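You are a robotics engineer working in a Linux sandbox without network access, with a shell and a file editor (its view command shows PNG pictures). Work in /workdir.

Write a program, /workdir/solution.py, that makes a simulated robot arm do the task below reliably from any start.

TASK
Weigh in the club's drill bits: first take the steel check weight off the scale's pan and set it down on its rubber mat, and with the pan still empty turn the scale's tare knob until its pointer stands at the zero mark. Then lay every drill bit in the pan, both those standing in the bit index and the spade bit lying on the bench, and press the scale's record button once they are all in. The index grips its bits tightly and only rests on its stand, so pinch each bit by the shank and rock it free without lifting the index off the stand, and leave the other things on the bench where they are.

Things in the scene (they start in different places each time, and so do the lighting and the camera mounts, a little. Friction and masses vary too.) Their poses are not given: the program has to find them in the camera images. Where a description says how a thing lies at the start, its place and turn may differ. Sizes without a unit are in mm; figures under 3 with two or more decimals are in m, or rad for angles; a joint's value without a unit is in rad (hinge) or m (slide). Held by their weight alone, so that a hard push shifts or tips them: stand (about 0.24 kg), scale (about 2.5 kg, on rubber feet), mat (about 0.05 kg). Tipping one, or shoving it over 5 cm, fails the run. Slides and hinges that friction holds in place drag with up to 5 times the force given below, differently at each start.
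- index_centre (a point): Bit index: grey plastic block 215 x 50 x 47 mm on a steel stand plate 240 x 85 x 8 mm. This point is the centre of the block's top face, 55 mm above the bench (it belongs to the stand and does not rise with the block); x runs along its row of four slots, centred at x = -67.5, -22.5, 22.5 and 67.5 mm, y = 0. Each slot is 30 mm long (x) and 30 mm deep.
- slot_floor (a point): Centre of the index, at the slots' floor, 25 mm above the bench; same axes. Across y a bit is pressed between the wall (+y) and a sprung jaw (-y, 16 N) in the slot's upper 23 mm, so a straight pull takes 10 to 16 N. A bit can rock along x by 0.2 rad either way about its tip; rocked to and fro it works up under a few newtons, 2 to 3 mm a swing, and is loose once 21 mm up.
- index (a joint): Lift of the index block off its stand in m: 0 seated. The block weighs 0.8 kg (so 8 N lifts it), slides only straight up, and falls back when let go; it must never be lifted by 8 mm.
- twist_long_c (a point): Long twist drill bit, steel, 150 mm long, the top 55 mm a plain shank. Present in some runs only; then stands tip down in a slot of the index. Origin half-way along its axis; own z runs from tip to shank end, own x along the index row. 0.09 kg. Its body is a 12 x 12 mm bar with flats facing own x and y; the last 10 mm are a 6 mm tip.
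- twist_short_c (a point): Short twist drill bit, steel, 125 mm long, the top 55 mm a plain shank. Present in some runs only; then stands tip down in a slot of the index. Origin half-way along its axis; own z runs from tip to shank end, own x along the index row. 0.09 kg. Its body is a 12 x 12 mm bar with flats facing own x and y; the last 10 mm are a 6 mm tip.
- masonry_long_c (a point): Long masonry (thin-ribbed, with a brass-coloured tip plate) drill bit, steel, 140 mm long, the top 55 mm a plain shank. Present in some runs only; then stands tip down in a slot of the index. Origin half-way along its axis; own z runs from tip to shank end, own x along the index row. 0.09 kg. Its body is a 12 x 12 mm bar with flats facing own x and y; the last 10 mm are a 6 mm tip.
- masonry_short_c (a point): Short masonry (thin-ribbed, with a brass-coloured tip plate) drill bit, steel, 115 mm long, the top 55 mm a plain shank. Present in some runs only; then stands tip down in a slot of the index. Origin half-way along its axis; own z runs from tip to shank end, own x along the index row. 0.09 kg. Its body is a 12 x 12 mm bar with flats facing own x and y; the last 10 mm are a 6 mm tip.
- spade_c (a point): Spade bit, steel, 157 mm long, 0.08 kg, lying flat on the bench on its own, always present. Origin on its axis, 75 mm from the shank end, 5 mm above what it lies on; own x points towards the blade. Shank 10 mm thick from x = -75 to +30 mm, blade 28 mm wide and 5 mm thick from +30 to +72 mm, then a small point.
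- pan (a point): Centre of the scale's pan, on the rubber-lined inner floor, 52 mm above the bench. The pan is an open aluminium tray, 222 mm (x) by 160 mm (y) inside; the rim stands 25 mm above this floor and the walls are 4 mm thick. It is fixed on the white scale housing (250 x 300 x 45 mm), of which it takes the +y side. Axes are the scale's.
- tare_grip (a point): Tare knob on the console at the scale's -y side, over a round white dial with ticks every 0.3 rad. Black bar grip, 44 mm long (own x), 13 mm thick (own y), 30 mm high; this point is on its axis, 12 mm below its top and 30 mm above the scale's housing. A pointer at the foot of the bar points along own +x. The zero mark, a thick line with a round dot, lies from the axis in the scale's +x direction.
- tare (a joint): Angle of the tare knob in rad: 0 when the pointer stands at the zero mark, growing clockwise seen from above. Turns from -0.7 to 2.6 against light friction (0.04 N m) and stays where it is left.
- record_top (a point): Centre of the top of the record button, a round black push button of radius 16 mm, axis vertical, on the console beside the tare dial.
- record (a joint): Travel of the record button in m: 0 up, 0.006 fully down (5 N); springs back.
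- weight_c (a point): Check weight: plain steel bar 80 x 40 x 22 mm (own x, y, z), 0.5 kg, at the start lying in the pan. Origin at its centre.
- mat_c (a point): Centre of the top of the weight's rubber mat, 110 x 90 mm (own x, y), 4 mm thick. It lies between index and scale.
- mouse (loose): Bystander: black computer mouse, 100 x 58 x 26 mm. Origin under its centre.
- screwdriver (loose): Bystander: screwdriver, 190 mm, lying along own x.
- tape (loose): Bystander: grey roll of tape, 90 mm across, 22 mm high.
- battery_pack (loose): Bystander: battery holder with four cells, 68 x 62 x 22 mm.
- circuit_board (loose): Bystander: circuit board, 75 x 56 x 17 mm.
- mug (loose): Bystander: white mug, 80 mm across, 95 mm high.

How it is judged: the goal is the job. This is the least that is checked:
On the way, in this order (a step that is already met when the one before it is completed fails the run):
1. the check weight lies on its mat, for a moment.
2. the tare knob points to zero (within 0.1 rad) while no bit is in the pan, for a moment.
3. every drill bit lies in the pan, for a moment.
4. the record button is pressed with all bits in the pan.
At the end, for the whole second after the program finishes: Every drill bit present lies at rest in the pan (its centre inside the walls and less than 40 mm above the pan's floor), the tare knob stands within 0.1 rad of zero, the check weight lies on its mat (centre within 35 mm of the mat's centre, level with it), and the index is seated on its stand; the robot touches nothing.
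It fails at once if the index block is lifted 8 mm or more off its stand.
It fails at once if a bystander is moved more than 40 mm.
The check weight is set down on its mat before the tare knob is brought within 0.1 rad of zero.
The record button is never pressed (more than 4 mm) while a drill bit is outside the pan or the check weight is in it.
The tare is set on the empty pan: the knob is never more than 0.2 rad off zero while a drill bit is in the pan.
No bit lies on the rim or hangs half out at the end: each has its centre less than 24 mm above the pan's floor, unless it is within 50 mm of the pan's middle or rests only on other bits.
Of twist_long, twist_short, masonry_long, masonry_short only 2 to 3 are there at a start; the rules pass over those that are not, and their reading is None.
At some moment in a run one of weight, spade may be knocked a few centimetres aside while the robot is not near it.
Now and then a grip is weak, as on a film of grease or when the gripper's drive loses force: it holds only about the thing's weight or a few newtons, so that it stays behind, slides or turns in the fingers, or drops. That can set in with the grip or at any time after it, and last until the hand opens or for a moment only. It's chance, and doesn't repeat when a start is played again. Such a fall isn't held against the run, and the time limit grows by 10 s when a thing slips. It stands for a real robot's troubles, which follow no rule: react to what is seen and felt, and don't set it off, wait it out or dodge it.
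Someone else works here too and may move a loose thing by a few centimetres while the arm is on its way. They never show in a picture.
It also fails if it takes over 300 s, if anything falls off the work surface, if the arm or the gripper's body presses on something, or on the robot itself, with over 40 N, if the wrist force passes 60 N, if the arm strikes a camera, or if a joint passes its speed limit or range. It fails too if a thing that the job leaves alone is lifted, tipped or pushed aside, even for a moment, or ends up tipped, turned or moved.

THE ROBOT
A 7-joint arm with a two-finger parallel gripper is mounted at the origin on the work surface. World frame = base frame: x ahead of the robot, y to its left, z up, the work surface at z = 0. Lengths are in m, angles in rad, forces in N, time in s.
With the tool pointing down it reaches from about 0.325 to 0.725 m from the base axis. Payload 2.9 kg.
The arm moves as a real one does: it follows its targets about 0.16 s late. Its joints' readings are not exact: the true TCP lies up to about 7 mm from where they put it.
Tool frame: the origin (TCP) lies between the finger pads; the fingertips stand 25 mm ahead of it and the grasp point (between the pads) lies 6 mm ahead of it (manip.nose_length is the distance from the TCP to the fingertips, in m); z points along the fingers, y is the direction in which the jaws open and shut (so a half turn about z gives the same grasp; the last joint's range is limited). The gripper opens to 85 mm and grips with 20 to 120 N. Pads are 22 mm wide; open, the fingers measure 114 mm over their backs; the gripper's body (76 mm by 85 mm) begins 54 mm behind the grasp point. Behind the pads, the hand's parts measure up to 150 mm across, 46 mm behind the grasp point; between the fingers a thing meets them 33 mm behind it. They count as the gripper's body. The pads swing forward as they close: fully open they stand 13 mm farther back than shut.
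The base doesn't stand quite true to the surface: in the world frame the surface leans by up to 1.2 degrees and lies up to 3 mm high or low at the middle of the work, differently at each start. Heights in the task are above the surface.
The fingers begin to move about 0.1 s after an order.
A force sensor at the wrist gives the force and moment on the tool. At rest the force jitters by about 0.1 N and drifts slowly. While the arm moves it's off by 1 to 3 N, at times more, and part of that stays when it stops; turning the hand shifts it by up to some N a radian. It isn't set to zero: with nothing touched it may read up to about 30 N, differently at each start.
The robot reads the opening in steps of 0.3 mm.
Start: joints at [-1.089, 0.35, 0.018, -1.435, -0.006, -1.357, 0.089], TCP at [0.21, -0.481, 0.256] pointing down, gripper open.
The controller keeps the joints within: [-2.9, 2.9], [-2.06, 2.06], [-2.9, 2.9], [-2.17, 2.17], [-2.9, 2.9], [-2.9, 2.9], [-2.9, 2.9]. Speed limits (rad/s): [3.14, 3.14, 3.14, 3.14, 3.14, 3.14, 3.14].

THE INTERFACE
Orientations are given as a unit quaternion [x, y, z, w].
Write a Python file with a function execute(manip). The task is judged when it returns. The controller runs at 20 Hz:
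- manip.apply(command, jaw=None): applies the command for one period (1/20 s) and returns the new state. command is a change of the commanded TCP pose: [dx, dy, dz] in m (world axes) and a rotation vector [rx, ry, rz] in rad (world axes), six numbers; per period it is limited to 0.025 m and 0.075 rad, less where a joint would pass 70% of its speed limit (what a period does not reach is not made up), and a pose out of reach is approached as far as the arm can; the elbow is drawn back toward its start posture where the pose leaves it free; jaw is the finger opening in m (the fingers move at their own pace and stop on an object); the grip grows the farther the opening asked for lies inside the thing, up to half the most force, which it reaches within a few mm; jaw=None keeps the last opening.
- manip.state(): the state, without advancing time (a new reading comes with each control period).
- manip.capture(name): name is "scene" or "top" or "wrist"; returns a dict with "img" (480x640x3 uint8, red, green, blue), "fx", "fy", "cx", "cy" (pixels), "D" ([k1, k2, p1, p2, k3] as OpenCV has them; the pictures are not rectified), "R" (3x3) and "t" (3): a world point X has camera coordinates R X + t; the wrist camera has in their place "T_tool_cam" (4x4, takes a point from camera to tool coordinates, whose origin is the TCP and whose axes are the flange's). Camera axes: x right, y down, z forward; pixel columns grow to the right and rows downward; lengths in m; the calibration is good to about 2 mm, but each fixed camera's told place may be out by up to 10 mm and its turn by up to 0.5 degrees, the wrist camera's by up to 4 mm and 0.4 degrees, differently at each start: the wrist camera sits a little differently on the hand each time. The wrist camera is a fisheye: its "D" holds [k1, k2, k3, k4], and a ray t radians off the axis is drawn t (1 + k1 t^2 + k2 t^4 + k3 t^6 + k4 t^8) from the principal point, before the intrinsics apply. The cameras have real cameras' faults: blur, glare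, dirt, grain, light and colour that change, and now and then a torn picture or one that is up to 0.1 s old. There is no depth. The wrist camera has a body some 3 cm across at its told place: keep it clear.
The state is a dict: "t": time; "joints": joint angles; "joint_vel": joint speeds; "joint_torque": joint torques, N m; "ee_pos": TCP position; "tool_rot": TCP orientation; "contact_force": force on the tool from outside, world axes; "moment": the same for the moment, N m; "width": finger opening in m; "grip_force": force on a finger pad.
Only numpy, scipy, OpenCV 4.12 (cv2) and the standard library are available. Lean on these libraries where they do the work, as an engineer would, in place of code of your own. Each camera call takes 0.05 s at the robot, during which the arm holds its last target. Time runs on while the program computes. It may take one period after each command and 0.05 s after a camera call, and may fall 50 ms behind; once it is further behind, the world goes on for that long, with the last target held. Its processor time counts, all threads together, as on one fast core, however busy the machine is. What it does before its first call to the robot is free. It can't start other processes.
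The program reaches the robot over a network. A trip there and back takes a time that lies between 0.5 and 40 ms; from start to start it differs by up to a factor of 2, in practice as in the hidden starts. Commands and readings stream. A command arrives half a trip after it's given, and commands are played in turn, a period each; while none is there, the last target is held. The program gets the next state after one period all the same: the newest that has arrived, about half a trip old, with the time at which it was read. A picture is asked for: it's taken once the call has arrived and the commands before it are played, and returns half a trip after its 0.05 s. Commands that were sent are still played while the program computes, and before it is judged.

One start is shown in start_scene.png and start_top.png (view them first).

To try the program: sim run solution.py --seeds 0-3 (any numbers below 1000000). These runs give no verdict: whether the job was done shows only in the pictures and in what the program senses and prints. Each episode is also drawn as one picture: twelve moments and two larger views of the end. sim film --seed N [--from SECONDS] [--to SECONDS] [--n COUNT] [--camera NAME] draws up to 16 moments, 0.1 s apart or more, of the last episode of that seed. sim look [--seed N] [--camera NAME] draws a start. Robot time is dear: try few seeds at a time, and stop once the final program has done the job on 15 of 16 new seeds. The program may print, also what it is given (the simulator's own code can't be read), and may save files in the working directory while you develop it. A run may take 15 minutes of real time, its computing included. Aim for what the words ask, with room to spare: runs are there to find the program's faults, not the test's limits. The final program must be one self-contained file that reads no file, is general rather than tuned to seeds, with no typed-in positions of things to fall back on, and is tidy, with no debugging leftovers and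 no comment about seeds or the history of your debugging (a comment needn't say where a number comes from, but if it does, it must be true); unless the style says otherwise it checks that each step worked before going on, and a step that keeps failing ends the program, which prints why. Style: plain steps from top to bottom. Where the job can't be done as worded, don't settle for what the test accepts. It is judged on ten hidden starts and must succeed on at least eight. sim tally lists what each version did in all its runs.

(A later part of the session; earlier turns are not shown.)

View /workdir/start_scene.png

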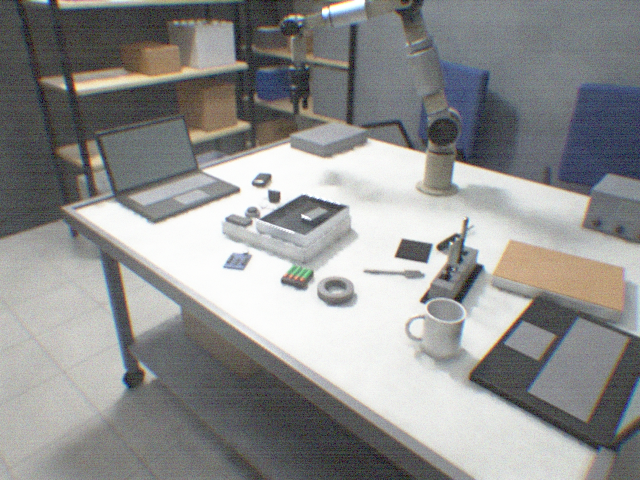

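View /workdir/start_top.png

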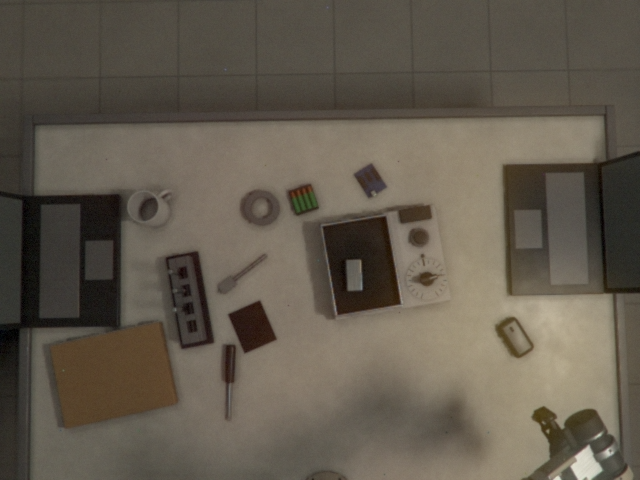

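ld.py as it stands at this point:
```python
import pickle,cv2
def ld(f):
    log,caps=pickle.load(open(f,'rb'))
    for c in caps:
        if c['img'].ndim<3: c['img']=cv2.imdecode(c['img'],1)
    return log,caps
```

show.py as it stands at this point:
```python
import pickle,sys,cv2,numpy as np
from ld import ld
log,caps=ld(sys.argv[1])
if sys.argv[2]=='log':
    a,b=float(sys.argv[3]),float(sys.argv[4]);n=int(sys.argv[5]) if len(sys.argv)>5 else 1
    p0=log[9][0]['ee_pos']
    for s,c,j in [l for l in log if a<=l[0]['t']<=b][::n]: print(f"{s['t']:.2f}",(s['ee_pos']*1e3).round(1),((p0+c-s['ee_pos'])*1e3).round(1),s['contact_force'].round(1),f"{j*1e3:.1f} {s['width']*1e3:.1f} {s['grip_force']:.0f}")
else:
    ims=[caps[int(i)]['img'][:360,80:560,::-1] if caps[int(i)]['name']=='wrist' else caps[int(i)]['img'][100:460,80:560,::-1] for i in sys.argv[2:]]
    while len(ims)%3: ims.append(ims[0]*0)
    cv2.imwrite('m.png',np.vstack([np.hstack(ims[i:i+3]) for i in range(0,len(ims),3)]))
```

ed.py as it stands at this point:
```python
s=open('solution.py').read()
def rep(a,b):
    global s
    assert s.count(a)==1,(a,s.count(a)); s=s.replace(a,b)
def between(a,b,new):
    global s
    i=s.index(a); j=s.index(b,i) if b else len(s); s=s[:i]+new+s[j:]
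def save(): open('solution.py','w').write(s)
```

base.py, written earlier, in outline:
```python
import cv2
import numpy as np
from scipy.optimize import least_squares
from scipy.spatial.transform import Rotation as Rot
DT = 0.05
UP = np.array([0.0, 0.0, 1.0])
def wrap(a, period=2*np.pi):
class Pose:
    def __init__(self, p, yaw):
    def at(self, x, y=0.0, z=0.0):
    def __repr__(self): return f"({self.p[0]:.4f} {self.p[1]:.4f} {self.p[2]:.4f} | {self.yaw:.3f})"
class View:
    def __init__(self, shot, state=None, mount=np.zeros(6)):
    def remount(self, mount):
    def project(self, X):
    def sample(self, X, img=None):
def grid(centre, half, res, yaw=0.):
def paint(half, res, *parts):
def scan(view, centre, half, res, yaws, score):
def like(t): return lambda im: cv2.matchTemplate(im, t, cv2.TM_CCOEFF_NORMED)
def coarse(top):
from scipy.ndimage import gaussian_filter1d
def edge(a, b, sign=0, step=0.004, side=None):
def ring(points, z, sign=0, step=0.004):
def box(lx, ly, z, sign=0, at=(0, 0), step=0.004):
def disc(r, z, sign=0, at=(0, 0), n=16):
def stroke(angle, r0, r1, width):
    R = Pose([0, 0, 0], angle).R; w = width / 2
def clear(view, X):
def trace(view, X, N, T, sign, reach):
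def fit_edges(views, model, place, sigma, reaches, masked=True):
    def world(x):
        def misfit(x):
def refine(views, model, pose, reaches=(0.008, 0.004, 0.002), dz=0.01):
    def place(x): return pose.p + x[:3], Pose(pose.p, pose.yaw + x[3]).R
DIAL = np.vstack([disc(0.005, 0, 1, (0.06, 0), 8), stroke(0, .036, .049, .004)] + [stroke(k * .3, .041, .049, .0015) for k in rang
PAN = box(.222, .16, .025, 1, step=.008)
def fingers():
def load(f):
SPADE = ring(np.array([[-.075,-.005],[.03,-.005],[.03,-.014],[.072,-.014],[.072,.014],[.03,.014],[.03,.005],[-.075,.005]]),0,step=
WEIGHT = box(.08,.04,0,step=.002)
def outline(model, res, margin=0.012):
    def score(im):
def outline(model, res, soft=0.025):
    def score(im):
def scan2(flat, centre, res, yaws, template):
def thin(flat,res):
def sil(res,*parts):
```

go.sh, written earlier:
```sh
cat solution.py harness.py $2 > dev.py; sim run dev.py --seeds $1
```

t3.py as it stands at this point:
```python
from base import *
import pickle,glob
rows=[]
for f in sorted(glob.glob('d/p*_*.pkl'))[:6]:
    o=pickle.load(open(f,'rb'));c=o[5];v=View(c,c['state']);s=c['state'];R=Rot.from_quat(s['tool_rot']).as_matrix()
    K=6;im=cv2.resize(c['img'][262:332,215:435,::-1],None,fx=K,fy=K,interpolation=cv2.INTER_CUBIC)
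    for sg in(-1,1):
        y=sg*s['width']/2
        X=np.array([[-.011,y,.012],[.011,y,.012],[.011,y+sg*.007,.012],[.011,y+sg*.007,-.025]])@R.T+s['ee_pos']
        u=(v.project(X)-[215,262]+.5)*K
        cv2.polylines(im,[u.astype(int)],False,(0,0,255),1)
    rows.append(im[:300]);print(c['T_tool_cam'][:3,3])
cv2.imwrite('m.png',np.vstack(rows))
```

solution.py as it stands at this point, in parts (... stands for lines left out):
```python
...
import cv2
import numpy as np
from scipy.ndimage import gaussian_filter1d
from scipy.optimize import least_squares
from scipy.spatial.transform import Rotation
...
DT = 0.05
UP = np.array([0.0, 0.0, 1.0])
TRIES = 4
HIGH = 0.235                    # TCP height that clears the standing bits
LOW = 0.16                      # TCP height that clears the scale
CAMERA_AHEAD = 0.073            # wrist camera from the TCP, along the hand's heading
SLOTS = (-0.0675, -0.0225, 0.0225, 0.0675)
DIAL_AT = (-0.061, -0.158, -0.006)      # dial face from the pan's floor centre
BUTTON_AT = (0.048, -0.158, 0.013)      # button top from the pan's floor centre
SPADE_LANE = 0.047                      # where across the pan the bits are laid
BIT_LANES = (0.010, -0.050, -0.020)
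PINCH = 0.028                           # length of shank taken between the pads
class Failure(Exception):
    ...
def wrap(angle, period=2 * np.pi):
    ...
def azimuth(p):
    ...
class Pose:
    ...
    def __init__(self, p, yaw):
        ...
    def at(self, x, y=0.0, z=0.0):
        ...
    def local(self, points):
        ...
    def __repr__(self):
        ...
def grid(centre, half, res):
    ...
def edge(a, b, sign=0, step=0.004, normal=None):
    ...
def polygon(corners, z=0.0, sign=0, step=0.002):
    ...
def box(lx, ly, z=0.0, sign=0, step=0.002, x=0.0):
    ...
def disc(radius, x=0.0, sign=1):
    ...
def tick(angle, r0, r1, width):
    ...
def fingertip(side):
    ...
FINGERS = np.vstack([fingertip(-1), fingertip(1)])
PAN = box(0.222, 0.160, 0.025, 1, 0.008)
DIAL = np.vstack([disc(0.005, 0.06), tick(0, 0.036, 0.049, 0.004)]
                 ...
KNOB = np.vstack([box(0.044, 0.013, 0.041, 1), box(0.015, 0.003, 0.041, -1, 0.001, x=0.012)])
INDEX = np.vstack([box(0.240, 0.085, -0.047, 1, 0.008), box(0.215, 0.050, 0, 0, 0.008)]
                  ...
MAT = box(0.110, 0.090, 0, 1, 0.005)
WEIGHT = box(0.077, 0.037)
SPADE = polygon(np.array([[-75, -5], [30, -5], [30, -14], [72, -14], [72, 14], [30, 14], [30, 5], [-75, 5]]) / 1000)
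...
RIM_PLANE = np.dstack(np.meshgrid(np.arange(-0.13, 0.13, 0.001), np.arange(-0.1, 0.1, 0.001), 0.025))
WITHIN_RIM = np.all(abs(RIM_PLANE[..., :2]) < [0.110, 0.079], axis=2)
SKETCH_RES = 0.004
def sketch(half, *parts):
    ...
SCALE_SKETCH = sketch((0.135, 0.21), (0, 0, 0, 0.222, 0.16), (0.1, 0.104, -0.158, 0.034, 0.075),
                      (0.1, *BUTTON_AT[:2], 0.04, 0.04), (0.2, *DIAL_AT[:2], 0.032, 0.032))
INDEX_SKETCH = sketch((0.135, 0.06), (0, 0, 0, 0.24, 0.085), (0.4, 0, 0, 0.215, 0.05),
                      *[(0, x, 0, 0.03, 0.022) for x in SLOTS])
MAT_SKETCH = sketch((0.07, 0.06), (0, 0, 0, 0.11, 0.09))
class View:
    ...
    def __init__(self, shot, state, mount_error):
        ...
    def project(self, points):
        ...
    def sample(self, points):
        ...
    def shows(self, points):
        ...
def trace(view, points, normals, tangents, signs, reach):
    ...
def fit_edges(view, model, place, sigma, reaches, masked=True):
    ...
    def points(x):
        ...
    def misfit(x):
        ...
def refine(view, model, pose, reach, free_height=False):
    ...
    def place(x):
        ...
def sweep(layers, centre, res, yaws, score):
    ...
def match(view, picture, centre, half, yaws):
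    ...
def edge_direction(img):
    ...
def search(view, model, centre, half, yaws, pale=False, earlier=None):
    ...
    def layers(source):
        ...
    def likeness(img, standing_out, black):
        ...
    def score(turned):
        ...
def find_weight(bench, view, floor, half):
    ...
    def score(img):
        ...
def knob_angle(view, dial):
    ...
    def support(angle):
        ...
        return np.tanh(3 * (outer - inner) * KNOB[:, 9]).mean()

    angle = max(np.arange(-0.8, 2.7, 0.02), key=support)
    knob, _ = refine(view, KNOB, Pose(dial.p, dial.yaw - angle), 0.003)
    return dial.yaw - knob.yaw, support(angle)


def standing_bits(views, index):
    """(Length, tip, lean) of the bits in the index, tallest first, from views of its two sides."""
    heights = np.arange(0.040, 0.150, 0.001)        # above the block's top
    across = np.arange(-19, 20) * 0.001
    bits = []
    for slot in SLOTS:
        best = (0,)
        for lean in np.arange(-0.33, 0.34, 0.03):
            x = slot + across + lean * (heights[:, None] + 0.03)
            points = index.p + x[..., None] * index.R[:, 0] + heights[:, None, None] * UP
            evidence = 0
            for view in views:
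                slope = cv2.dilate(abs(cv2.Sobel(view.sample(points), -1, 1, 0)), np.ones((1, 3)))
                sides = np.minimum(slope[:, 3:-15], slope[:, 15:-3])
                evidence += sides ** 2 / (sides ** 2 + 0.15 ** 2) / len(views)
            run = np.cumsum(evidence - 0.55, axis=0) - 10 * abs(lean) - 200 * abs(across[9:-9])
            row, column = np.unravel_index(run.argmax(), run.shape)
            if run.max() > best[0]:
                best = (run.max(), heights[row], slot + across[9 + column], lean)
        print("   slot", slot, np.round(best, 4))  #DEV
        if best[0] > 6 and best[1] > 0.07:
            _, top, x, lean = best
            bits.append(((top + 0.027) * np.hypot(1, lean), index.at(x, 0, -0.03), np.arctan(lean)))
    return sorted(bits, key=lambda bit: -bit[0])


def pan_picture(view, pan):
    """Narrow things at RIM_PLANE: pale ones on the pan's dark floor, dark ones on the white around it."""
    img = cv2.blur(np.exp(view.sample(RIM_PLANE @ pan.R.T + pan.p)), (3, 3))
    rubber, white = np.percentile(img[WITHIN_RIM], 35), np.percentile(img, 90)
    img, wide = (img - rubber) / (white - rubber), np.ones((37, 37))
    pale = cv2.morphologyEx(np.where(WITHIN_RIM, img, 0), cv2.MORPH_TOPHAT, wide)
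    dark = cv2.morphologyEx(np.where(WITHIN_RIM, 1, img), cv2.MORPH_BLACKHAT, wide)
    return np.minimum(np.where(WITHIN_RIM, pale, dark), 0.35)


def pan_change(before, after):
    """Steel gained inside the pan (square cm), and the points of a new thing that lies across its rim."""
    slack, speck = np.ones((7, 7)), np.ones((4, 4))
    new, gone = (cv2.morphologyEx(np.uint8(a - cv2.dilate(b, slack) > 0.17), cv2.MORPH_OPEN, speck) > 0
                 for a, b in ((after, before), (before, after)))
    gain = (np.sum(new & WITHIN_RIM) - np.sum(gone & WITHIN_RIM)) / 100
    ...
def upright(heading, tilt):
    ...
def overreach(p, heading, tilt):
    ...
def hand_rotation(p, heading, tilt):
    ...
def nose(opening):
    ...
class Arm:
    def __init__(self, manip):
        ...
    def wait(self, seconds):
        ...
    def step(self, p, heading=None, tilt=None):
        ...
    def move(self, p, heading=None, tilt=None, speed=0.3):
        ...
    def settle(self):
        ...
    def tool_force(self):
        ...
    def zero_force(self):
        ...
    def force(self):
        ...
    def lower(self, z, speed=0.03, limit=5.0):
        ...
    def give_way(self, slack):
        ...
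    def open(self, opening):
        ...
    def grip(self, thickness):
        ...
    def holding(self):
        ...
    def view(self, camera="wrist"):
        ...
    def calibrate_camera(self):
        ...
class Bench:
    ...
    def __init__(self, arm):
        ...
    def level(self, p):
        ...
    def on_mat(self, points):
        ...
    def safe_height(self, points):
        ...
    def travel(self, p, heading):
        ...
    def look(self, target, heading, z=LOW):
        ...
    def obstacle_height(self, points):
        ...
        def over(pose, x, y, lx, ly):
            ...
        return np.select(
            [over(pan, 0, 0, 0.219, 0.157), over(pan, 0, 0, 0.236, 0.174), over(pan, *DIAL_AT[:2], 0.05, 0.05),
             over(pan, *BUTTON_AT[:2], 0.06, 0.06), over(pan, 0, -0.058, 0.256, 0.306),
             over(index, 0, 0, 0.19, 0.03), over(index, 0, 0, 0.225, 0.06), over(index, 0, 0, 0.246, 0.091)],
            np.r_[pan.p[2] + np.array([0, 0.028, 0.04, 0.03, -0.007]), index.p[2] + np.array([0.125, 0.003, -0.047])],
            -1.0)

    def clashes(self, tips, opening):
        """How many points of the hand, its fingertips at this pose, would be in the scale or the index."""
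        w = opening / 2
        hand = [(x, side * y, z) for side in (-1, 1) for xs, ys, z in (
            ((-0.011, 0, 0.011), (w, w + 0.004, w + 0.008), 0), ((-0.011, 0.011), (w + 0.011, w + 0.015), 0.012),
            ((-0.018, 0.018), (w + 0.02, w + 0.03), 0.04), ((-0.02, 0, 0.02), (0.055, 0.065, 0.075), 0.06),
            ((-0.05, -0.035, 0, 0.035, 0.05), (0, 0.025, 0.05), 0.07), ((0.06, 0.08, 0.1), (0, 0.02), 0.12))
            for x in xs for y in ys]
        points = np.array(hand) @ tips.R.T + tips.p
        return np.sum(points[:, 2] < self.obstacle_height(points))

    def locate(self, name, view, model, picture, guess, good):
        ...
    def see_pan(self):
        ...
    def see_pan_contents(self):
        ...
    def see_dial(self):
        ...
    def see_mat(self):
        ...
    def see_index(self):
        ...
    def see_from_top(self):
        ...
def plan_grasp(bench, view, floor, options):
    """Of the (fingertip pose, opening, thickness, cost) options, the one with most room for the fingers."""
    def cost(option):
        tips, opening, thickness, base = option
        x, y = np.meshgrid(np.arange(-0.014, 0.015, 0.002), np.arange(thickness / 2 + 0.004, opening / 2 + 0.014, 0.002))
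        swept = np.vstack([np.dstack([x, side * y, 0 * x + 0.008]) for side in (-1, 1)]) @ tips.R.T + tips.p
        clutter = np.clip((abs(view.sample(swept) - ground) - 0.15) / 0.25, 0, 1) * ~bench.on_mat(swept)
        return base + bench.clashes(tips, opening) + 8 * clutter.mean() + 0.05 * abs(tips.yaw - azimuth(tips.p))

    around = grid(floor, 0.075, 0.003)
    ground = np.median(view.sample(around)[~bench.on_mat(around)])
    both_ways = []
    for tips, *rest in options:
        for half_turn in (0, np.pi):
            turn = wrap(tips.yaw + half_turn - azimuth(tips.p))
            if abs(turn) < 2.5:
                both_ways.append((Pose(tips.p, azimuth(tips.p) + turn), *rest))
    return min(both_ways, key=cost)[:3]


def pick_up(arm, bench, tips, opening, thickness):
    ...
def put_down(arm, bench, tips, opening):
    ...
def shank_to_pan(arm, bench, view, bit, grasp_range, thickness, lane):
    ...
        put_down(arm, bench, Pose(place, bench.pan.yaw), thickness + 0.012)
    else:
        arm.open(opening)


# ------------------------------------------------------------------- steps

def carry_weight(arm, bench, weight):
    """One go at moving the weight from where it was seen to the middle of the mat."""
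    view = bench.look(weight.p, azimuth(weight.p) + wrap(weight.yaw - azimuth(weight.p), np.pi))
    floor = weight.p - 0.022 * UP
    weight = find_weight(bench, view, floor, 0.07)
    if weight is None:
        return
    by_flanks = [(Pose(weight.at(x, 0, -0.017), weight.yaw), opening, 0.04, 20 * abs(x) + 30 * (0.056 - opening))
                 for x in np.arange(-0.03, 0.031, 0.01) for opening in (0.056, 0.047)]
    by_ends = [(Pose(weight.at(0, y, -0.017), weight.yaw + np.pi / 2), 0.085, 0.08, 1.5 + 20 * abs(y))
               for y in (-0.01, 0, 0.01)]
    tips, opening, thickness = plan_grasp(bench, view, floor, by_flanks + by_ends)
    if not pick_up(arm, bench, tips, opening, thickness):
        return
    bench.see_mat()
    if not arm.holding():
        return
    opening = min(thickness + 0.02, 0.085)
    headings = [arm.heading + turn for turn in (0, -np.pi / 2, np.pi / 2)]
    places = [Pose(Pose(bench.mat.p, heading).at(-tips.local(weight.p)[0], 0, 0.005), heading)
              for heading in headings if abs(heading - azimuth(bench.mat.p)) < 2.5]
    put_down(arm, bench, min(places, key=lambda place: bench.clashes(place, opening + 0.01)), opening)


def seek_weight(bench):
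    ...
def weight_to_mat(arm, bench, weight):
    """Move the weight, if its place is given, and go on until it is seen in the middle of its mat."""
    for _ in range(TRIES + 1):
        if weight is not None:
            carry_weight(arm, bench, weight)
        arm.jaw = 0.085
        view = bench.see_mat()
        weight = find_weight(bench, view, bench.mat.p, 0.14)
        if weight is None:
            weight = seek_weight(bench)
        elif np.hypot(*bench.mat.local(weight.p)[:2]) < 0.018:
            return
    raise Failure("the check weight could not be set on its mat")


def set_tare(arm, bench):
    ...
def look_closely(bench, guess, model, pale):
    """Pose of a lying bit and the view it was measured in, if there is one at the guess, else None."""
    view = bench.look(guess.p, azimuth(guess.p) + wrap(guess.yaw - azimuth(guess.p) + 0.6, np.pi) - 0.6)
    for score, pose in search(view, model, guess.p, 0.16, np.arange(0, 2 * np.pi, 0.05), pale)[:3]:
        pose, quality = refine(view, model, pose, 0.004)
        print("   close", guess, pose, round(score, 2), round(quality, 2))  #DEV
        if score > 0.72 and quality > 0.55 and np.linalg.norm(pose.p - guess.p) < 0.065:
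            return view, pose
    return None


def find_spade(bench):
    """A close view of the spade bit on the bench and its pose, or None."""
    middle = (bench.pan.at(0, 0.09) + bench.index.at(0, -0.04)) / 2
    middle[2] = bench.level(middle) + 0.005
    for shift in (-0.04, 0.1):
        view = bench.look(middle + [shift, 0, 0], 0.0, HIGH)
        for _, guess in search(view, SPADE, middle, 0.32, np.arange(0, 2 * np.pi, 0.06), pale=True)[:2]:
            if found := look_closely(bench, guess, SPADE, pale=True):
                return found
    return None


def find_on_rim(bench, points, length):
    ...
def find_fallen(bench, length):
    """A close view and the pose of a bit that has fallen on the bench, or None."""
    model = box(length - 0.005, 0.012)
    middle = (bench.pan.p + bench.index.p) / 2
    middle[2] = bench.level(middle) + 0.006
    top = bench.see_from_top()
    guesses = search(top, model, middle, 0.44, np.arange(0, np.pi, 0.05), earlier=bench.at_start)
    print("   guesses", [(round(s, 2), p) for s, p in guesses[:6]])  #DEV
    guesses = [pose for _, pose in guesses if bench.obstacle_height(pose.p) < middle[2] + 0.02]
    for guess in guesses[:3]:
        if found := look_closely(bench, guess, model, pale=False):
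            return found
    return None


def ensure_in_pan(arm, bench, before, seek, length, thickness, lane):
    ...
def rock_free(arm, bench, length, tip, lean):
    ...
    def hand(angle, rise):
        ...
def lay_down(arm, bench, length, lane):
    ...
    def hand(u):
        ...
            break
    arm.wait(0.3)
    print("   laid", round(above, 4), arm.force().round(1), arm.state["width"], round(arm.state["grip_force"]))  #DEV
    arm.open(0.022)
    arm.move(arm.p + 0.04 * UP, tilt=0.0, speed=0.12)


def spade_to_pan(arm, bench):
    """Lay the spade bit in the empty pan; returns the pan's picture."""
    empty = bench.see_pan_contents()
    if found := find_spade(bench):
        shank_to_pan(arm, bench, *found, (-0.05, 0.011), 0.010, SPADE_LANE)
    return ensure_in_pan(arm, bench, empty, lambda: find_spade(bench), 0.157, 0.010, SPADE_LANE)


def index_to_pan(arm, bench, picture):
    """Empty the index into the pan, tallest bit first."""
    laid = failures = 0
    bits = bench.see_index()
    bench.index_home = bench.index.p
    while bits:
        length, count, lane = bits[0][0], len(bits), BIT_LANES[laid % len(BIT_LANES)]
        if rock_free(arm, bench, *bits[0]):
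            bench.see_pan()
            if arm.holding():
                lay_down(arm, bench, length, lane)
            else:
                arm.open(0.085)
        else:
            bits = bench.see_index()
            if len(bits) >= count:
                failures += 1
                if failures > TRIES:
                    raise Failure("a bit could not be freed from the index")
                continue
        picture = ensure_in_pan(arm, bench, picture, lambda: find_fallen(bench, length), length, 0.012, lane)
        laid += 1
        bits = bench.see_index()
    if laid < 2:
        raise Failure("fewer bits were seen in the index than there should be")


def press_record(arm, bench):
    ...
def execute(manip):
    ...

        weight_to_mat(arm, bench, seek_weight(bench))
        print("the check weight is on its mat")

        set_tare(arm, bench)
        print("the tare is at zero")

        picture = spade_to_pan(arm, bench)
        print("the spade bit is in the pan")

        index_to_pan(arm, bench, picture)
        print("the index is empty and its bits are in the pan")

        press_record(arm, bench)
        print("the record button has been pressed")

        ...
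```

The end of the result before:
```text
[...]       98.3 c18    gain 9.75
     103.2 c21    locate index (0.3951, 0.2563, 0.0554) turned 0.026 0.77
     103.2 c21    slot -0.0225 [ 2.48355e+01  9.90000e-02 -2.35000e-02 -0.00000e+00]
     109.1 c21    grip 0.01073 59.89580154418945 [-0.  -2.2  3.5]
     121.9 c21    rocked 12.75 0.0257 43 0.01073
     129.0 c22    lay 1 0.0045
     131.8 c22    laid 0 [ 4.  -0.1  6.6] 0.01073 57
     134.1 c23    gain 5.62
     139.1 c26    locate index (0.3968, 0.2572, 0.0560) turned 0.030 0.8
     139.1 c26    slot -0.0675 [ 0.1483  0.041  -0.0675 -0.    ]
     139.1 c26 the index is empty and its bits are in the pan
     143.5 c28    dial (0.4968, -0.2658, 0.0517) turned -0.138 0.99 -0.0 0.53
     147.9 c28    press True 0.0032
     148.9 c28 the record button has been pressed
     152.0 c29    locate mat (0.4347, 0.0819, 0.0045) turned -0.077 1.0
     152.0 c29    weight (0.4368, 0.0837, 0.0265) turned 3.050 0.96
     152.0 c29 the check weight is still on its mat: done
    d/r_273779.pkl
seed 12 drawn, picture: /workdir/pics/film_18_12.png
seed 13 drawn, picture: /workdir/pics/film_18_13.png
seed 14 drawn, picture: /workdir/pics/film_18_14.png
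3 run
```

```bash
cd /workdir; cat > t9.py <<'E'
import solution
from solution import *
from ld import ld
import glob,io,contextlib
solution.print=lambda *a:None
def surveys():
    for f in sorted(glob.glob('d/r_*.pkl')):
        log,caps=ld(f)
        s=caps[0]['state'];R=Rotation.from_quat(s['tool_rot']).as_matrix()
        me,_=fit_edges(View(caps[0],s,np.zeros(3)),FINGERS,lambda x:(s['ee_pos']-R@x,R),np.full(3,.01),(.008,.004,.002),False)
        V=[View(c,c['state'],me) for c in caps]
        for i in range(len(V)-2):
            a,b,c=V[i:i+3]
            if a.on_wrist and b.on_wrist and c.on_wrist and .2<np.linalg.norm(a.p-b.p)<.27 and .08<np.linalg.norm(b.p-c.p)<.14 and c.p[1]>.15 and min(a.p[2],c.p[2])>.33:
                g=Pose([*c.p[:2],.058],azimuth(c.R[:,1]*-1))
                g=match(c,INDEX_SKETCH,g.p,.22,g.yaw+np.arange(-.2,.2,.04))[1]
                yield f,i,a,b,refine(c,INDEX,g,.02,True)[0]
if __name__=='__main__':
    ims=[]
    for f,i,a,b,p in surveys():
        print(f,i,[(round(l*1e3),round(p.local(t)[0]*1e3),round(n,2)) for l,t,n in standing_bits([a,b],p)])
        if '108079' in f and i<28:
            x,z=np.meshgrid(np.arange(-200,201)*.0005,.16-np.arange(300)*.0005)
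            ims.append(np.vstack([np.clip(np.exp(v.sample(p.p+x[...,None]*p.R[:,0]+z[...,None]*UP))-20,0,255).astype('u1') for v in (a,b)]))
    cv2.imwrite('p.png',np.hstack(ims))
E
python3 t9.py; python3 show.py d/r_108079.pkl 12 13 20 37 38 31
```

View /workdir/p.png

View /workdir/m.png

```text
d/r_108079.pkl 16 [(162, 28, np.float64(-0.06)), (141, -23, np.float64(-0.0))]
d/r_108079.pkl 21 [(163, 22, np.float64(-0.0))]
d/r_108079.pkl 24 [(165, 25, np.float64(-0.03))]
d/r_108079.pkl 27 [(130, 24, np.float64(-0.0))]
d/r_108079.pkl 32 []
d/r_163533.pkl 14 [(153, -22, np.float64(-0.0)), (136, 67, np.float64(-0.0))]
d/r_163533.pkl 19 [(128, 67, np.float64(-0.0))]
d/r_163533.pkl 24 []
d/r_173415.pkl 14 [(153, -25, np.float64(-0.0)), (118, 21, np.float64(-0.0))]
d/r_173415.pkl 19 [(117, 24, np.float64(-0.03))]
d/r_173415.pkl 22 [(116, 22, np.float64(0.06))]
d/r_173415.pkl 27 []
d/r_273779.pkl 14 [(142, 20, np.float64(-0.0)), (127, -24, np.float64(-0.0))]
d/r_273779.pkl 19 [(126, -23, np.float64(-0.0))]
d/r_273779.pkl 24 []
d/r_297762.pkl 15 [(140, -23, np.float64(-0.0)), (123, -70, np.float64(-0.0)), (115, 67, np.float64(-0.0))]
d/r_297762.pkl 20 [(123, -70, np.float64(-0.0)), (115, 67, np.float64(-0.0))]
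d/r_297762.pkl 25 [(115, 68, np.float64(-0.0))]
d/r_297762.pkl 30 []
d/r_346857.pkl 17 [(153, 25, np.float64(-0.03)), (137, -70, np.float64(-0.0))]
d/r_346857.pkl 22 [(136, -69, np.float64(-0.0))]
d/r_346857.pkl 27 []
```

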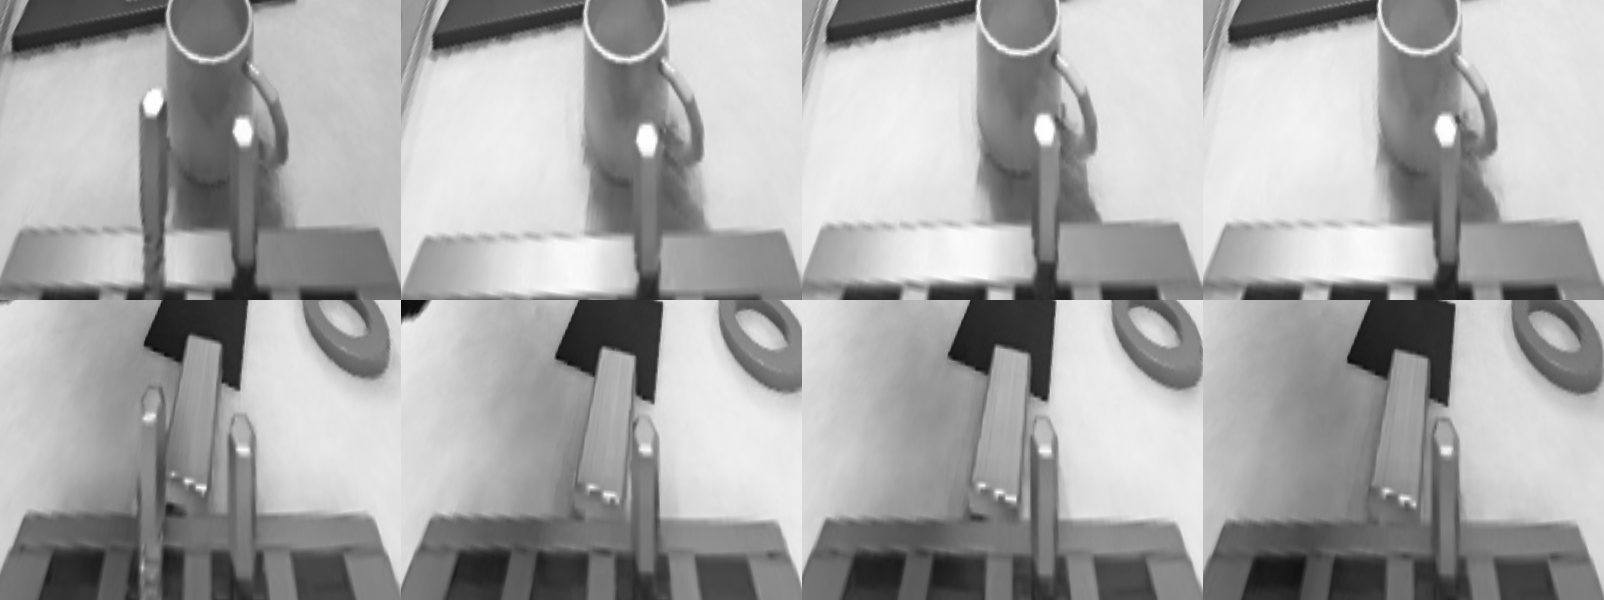

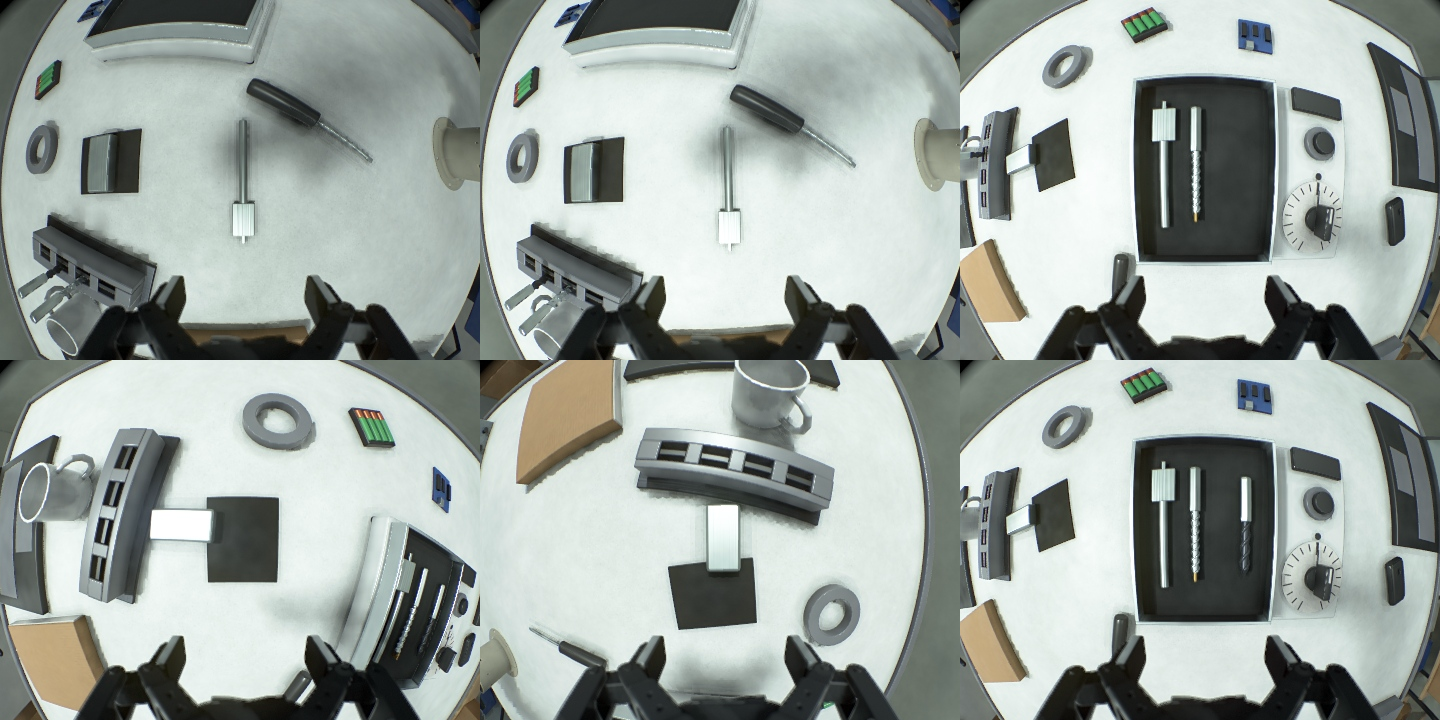

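```bash
cd /workdir; python3 - <<'E'
import ed
from ed import *
between('def standing_bits','def pan_picture','''def standing_bits(views, index):
    """(Length, tip, lean) of the bits in the index, tallest first, from views of its two sides.

    In the upright plane through the slots a bit shows at the same place in both views,
    as a pair of edges 12 mm apart that ends in a cap.
    """
    def clear(slope):
        return slope ** 2 / (slope ** 2 + 0.17 ** 2)

    heights = np.arange(0.040, 0.155, 0.001)        # above the block's top
    across = np.arange(-19, 20) * 0.001
    bits = []
    for slot in SLOTS:
        best = (0,)
        for lean in np.arange(-0.33, 0.34, 0.03):
            x = slot + across + lean * (heights[:, None] + 0.03)
            points = index.p + x[..., None] * index.R[:, 0] + heights[:, None, None] * UP
            sides, caps = [], []
            for view in views:
                img = view.sample(points)
                gx, gy = abs(cv2.Sobel(img, -1, 1, 0)), abs(cv2.Sobel(img, -1, 0, 1))
                upright_edges = cv2.dilate(np.maximum(gx - gy, 0), np.ones((1, 3)))
                sides.append(clear(np.minimum(upright_edges[:, 3:-15], upright_edges[:, 15:-3])))
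                caps.append(clear(cv2.dilate(cv2.blur(gy, (7, 1)), np.ones((11, 1)))[:, 9:-9] / 2))
            run = np.cumsum((np.mean(sides, 0) + np.min(sides, 0)) / 2 - 0.38, axis=0)
            run += 10 * (np.min(caps, 0) - 0.5) - 10 * abs(lean) - 200 * abs(across[9:-9])
            row, column = np.unravel_index(run[30:].argmax(), run[30:].shape)
            if run[30 + row, column] > best[0]:
                best = (run[30 + row, column], heights[30 + row], slot + across[9 + column], lean)
        print("   slot", slot, np.round(best, 3).tolist())  #DEV
        if best[0] > 6:
            _, top, x, lean = best
            bits.append(((top + 0.029) * np.hypot(1, lean), index.at(x, 0, -0.03), np.arctan(lean)))
    return sorted(bits, key=lambda bit: -bit[0])


''')
rep('''        clutter = np.clip((abs(view.sample(swept) - ground) - 0.15) / 0.25, 0, 1) * ~bench.on_mat(swept)
''','''        clutter = np.clip((abs(np.exp(view.sample(swept)) - ground) / white - 0.15) / 0.2, 0, 1) * ~bench.on_mat(swept)
''')
rep("ground = np.median(view.sample(around)[~bench.on_mat(around)])","ground, white = np.exp([np.median(view.sample(around)[~bench.on_mat(around)]), np.percentile(view.grey, 90)])")
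ed.save()
E
cat > t10.py <<'E'
from t9 import *
import base
L=[];solution.print=lambda *a:L.append(a[2])
def show(f,i,a,b,p):
    L.clear();r=standing_bits([a,b],p);print(f,i,[(round(l*1e3),round(p.local(t)[0]*1e3),round(float(n),2)) for l,t,n in r],[round(l[0]) for l in L])
for a in surveys(): show(*a)
for f in sorted(glob.glob('d/p*_*.pkl')):
    V=base.load(f);idx=base.coarse(V[0])[1][1];idx.p[2]=.055
    p=base.refine([V[7]],base.INDEX,idx,(.02,.01,.005,.003))[0];show(f,0,V[6],V[8],Pose(p.p,p.yaw))
for f,i in (('108079',12),('108079',13),('163533',11),('173415',11),('273779',11),('297762',12),('346857',14)):
    c=ld(f'd/r_{f}.pkl')[1][i];v=View(c,c['state'],np.zeros(3))
    r=search(v,SPADE,np.r_[v.p[:2],.008],.26,np.arange(0,6.28,.05),True)[:5]
    print(f,[(round(s,2),round(float(refine(v,SPADE,p,.004)[1]),2),round(float(np.linalg.norm(p.p-r[0][1].p)),2)) for s,p in r])
E
python3 t10.py
```

```text
d/r_108079.pkl 16 [(143, -23, -0.0), (128, 28, -0.06)] [0, 28, 23, 0]
d/r_108079.pkl 21 [(133, 22, -0.0)] [0, 0, 19, 0]
d/r_108079.pkl 24 [(134, 19, 0.03)] [0, 0, 32, 0]
d/r_108079.pkl 27 [(131, 24, -0.0)] [0, 0, 25, 0]
d/r_108079.pkl 32 [] [0, 0, 0, 0]
d/r_163533.pkl 14 [(154, -22, -0.0), (133, 67, -0.0)] [0, 54, 0, 15]
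d/r_163533.pkl 19 [(128, 67, -0.0)] [0, 0, 0, 28]
d/r_163533.pkl 24 [] [0, 0, 0, 0]
d/r_173415.pkl 14 [(149, -25, -0.0), (120, 24, -0.03)] [0, 46, 28, 0]
d/r_173415.pkl 19 [(118, 24, -0.03)] [0, 0, 28, 0]
d/r_173415.pkl 22 [(113, 22, 0.06)] [0, 0, 17, 0]
d/r_173415.pkl 27 [] [0, 0, 0, 0]
d/r_273779.pkl 14 [(140, 24, -0.03), (131, -24, -0.0)] [0, 30, 37, 0]
d/r_273779.pkl 19 [(122, -23, -0.0)] [0, 31, 0, 0]
d/r_273779.pkl 24 [] [0, 0, 0, 0]
d/r_297762.pkl 15 [(140, -23, -0.0), (125, -70, -0.0), (116, 67, -0.0)] [29, 37, 0, 18]
d/r_297762.pkl 20 [(124, -70, -0.0), (115, 67, -0.0)] [30, 0, 0, 17]
d/r_297762.pkl 25 [(114, 70, -0.03)] [0, 0, 0, 17]
d/r_297762.pkl 30 [] [0, 0, 0, 0]
d/r_346857.pkl 17 [(154, 25, -0.03), (137, -70, -0.0)] [31, 0, 44, 0]
d/r_346857.pkl 22 [(136, -67, -0.03)] [22, 0, 0, 0]
d/r_346857.pkl 27 [] [0, 0, 0, 0]
d/p1_5076.pkl 0 [(147, 25, -0.03), (135, -68, -0.03)] [34, 0, 46, 0]
d/p2_5729.pkl 0 [(154, -22, -0.0), (130, 72, -0.03)] [0, 54, 0, 13]
d/p3_4816.pkl 0 [(140, -26, 0.03), (126, -68, -0.0), (115, 66, -0.0)] [34, 43, 0, 23]
d/p4_5803.pkl 0 [(146, -23, -0.03), (121, 25, -0.06)] [0, 45, 27, 0]
d/p5_5394.pkl 0 [(132, -23, -0.0), (128, 27, -0.03)] [0, 30, 27, 0]
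d/p6_5714.pkl 0 [(142, 25, -0.03), (125, -25, -0.0)] [0, 35, 39, 0]
108079 [(0.78, 0.77, 0.0), (0.65, 0.56, 0.19), (0.58, 0.25, 0.22), (0.58, 0.51, 0.19), (0.5, 0.53, 0.23)]
108079 [(0.74, 0.71, 0.0), (0.61, 0.38, 0.19), (0.55, 0.48, 0.01), (0.53, 0.4, 0.22), (0.48, 0.39, 0.19)]
163533 [(1.02, 0.72, 0.0), (0.64, 0.46, 0.17), (0.64, 0.61, 0.01), (0.62, 0.42, 0.17), (0.59, 0.64, 0.2)]
173415 [(0.92, 0.97, 0.0), (0.81, 0.75, 0.25), (0.8, 0.74, 0.23), (0.66, 0.65, 0.01), (0.63, 0.74, 0.16)]
273779 [(1.05, 0.97, 0.0), (0.7, 0.57, 0.0), (0.46, 0.64, 0.23), (0.41, 0.67, 0.22), (0.39, 0.4, 0.24)]
297762 [(0.87, 0.9, 0.0), (0.68, 0.69, 0.12), (0.68, 0.68, 0.13), (0.54, 0.43, 0.08), (0.53, 0.34, 0.1)]
346857 [(0.85, 0.76, 0.0), (0.65, 0.7, 0.15), (0.56, 0.55, 0.12), (0.54, 0.49, 0.04), (0.53, 0.6, 0.12)]
```

```bash
cd /workdir; python3 - <<'E'
import ed
from ed import *
rep("- 10 * abs(lean) - 200","- 2 * (abs(lean) > 0.01) - 10 * abs(lean) - 200")
rep("if score > 0.72 and quality > 0.55 and np.linalg.norm(pose.p - guess.p) < 0.065:","if score + quality > 1.38 and np.linalg.norm(pose.p - guess.p) < 0.065:")
rep('''        for _, guess in search(view, SPADE, middle, 0.32, np.arange(0, 2 * np.pi, 0.06), pale=True)[:2]:
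''','''        guesses = search(view, SPADE, middle, 0.32, np.arange(0, 2 * np.pi, 0.06), pale=True)
        for guess in [pose for _, pose in guesses if bench.is_open(pose.p)][:2]:
''')
rep('''    guesses = [pose for _, pose in guesses if bench.obstacle_height(pose.p) < middle[2] + 0.02]
    for guess in guesses[:3]:
''','''    for guess in [pose for _, pose in guesses if bench.is_open(pose.p)][:3]:
''')
rep('''    def clashes(''','''    def is_open(self, p):
        """Whether p is over the bench rather than over the scale or the index block."""
        return self.obstacle_height(p) < self.level(p) + 0.02

    def clashes(''')
ed.save()
E
cat > f_base.py <<'E'
import sys as _s
_st={'until':-1,'done':set(),'n':{}}
def _stack():
    f=_s._getframe();o={}
    while f: o[f.f_code.co_name]=f.f_locals;f=f.f_back
    return o
def _fault(s,jaw):
    k=len(s.log)
    if k<_st['until']: return _st['w']
    if not s.log: return jaw
    S=_stack();st=s.log[-1][0]
    for name,cond in FAULTS.items():
        if name not in _st['done'] and st['grip_force']>10 and cond(S,st):
            _st['done'].add(name);_st['until']=k+12;_st['w']=st['width']+0.006;print('FAULT',name,st['ee_pos'].round(3));return _st['w']
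    return jaw
def _pany(S): return S['execute']['bench'].pan.p[1]
E
cat f_base.py > fa.py; cat >> fa.py <<'E'
FAULTS={'weight':lambda S,st:'carry_weight' in S and 'see_mat' in S and st['ee_pos'][1]>_pany(S)+.15,
 'bit':lambda S,st:'index_to_pan' in S and 'see_pan' in S and st['ee_pos'][1]<_pany(S)+.27}
E
cat f_base.py > fb.py; cat >> fb.py <<'E'
FAULTS={'spade':lambda S,st:'spade_to_pan' in S and 'see_pan' in S and st['ee_pos'][1]<_pany(S)+.19,
 'slot':lambda S,st:'rock_free' in S and S['rock_free'].get('rise',0)>.045,
 'over':lambda S,st:'lay_down' in S and 'lower' in S}
E
F='slot .*\[0\]\|locate pan.* \(1.0\|0.9.*\)$\|dial\|mount\|coarse'
sh go.sh 15 fa.py | grep -v "$F" | cut -c1-330;  sh go.sh 16 fb.py | grep -v "$F" | cut -c1-330
```

```text
seed 15: ran (11.82 s, 0.21 s of it while the program computed)
  peaks (forces smoothed over 0.04 s; joint_speed as a share of its limit): {'wrist_N': 9.82, 'joint_speed': 0.18}
  printed:
       3.1 c2    weight (0.4943, -0.2145, 0.0735) turned 0.400 0.95
       4.2 c3    weight (0.4945, -0.2144, 0.0735) turned 0.400 0.93
       8.6 c3    pick (0.4939, -0.2149, 0.0565) turned 0.386 0.056 False 0.0
       9.9 c3    grip 0.03857 60.10466516017914 [0.5 2.3 0.3]
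    Traceback (most recent call last):
      File "/workdir/dev.py", line 1056, in execute
        try: _exec(r)
             ~~~~~^^^
      File "/workdir/dev.py", line 1016, in execute
        weight_to_mat(arm, bench, seek_weight(bench))
        ~~~~~~~~~~~~~^^^^^^^^^^^^^^^^^^^^^^^^^^^^^^^^
      File "/workdir/dev.py", line 776, in weight_to_mat
        carry_weight(arm, bench, weight)
        ~~~~~~~~~~~~^^^^^^^^^^^^^^^^^^^^
      File "/workdir/dev.py", line 752, in carry_weight
        bench.see_mat()
        ~~~~~~~~~~~~~^^
      File "/workdir/dev.py", line 642, in see_mat
        view = self.look(self.mat.p, wrap(self.mat.yaw, np.pi))
      File "/workdir/dev.py", line 573, in look
        self.travel([*p[:2], max(z, self.safe_height(p[None]), self.arm.carry_height)], heading)
        ~~~~~~~~~~~^^^^^^^^^^^^^^^^^^^^^^^^^^^^^^^^^^^^^^^^^^^^^^^^^^^^^^^^^^^^^^^^^^^^^^^^^^^^^
      File "/workdir/dev.py", line 565, in travel
        arm.move([*arm.p[:2], height])
        ~~~~~~~~^^^^^^^^^^^^^^^^^^^^^^
      File "/workdir/dev.py", line 443, in move
        self.step(pose[:3], *pose[3:])
        ~~~~~~~~~^^^^^^^^^^^^^^^^^^^^^
      File "/workdir/dev.py", line 432, in step
        self.state = self.manip.apply(np.r_[p - self.p, turn.as_rotvec()], self.jaw)
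                     ~~~~~~~~~~~~~~~~^^^^^^^^^^^^^^^^^^^^^^^^^^^^^^^^^^^^^^^^^^^^^^^
      File "/workdir/dev.py", line 1043, in apply
        jaw=_fault(s,jaw)
      File "/workdir/dev.py", line 1073, in _fault
        if name not in _st['done'] and st['grip_force']>10 and cond(S,st):
                                                               ~~~~^^^^^^
      File "/workdir/dev.py", line 1077, in <lambda>
        FAULTS={'weight':lambda S,st:'carry_weight' in S and 'see_mat' in S and st['ee_pos'][1]>_pany(S)+.15,
                                                                                                ~~~~~^^^
      File "/workdir/dev.py", line 1076, in _pany
        def _pany(S): return S['execute']['bench'].pan.p[1]
                             ~~~~~~~~~~~~^^^^^^^^^
    KeyError: "local variable ''bench'' is not defined"
    
    d/r_088052.pkl
seed 15 drawn, picture: /workdir/pics/film_19_15.png
1 run
seed 16: ran (48.37 s, 0.9 s of it while the program computed)
  peaks (forces smoothed over 0.04 s; joint_speed as a share of its limit): {'wrist_N': 9.08, 'joint_speed': 0.41}; upsets: ['mat was moved 20 mm at 5.5 s']
  printed:
       4.0 c2    weight (0.5515, -0.0384, 0.0828) turned 0.300 0.94
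       5.0 c3    weight (0.5494, -0.0356, 0.0828) turned 0.250 0.9
      10.1 c3    pick (0.5485, -0.0340, 0.0658) turned 0.279 0.056 False 0.0
      11.4 c3    grip 0.03857 60.20202398300171 [ 0.8 -1.6 -0.8]
      13.9 c4    locate mat (0.5688, 0.1538, 0.0086) turned 0.428 0.49
      14.0 c5    locate mat (0.6183, 0.1765, 0.0088) turned 0.433 1.0
      18.2 c5    put True 0.0029 0.03857
      20.9 c6    locate mat (0.6178, 0.1774, 0.0093) turned 0.434 1.0
      20.9 c6    weight (0.6204, 0.1763, 0.0313) turned 0.400 0.95
      20.9 c6 the check weight is on its mat
      29.2 c8    grip 0.0116 58.74405384063721 [-2.9 -0.3 -5.9]
      34.2 c9 the tare is at zero
      39.7 c12    close (0.4564, 0.1592, 0.0089) turned 1.020 (0.4569, 0.1619, 0.0089) turned 1.012 1.04 0.84
      45.0 c12    pick (0.4569, 0.1619, 0.0049) turned 1.012 0.026000000000000002 True 0.0001
      46.5 c12    grip 0.00783 58.89445245265961 [-0.6  0.3 -0.8]
    Traceback (most recent call last):
      File "/workdir/dev.py", line 1056, in execute
        try: _exec(r)
             ~~~~~^^^
      File "/workdir/dev.py", line 1022, in execute
        picture = spade_to_pan(arm, bench)
      File "/workdir/dev.py", line 957, in spade_to_pan
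        shank_to_pan(arm, bench, *found, (-0.05, 0.011), 0.010, SPADE_LANE)
        ~~~~~~~~~~~~^^^^^^^^^^^^^^^^^^^^^^^^^^^^^^^^^^^^^^^^^^^^^^^^^^^^^^^
      File "/workdir/dev.py", line 728, in shank_to_pan
        bench.see_pan()
        ~~~~~~~~~~~~~^^
      File "/workdir/dev.py", line 620, in see_pan
        view = self.look(self.pan.at(-0.015), self.pan.yaw, 0.2)
      File "/workdir/dev.py", line 573, in look
        self.travel([*p[:2], max(z, self.safe_height(p[None]), self.arm.carry_height)], heading)
        ~~~~~~~~~~~^^^^^^^^^^^^^^^^^^^^^^^^^^^^^^^^^^^^^^^^^^^^^^^^^^^^^^^^^^^^^^^^^^^^^^^^^^^^^
      File "/workdir/dev.py", line 565, in travel
        arm.move([*arm.p[:2], height])
        ~~~~~~~~^^^^^^^^^^^^^^^^^^^^^^
      File "/workdir/dev.py", line 443, in move
        self.step(pose[:3], *pose[3:])
        ~~~~~~~~~^^^^^^^^^^^^^^^^^^^^^
      File "/workdir/dev.py", line 432, in step
        self.state = self.manip.apply(np.r_[p - self.p, turn.as_rotvec()], self.jaw)
                     ~~~~~~~~~~~~~~~~^^^^^^^^^^^^^^^^^^^^^^^^^^^^^^^^^^^^^^^^^^^^^^^
      File "/workdir/dev.py", line 1043, in apply
        jaw=_fault(s,jaw)
      File "/workdir/dev.py", line 1073, in _fault
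        if name not in _st['done'] and st['grip_force']>10 and cond(S,st):
                                                               ~~~~^^^^^^
      File "/workdir/dev.py", line 1077, in <lambda>
        FAULTS={'spade':lambda S,st:'spade_to_pan' in S and 'see_pan' in S and st['ee_pos'][1]<_pany(S)+.19,
                                                                                               ~~~~~^^^
      File "/workdir/dev.py", line 1076, in _pany
        def _pany(S): return S['execute']['bench'].pan.p[1]
                             ~~~~~~~~~~~~^^^^^^^^^
    KeyError: "local variable ''bench'' is not defined"
    
    d/r_264010.pkl
seed 16 drawn, picture: /workdir/pics/film_20_16.png
1 run
```

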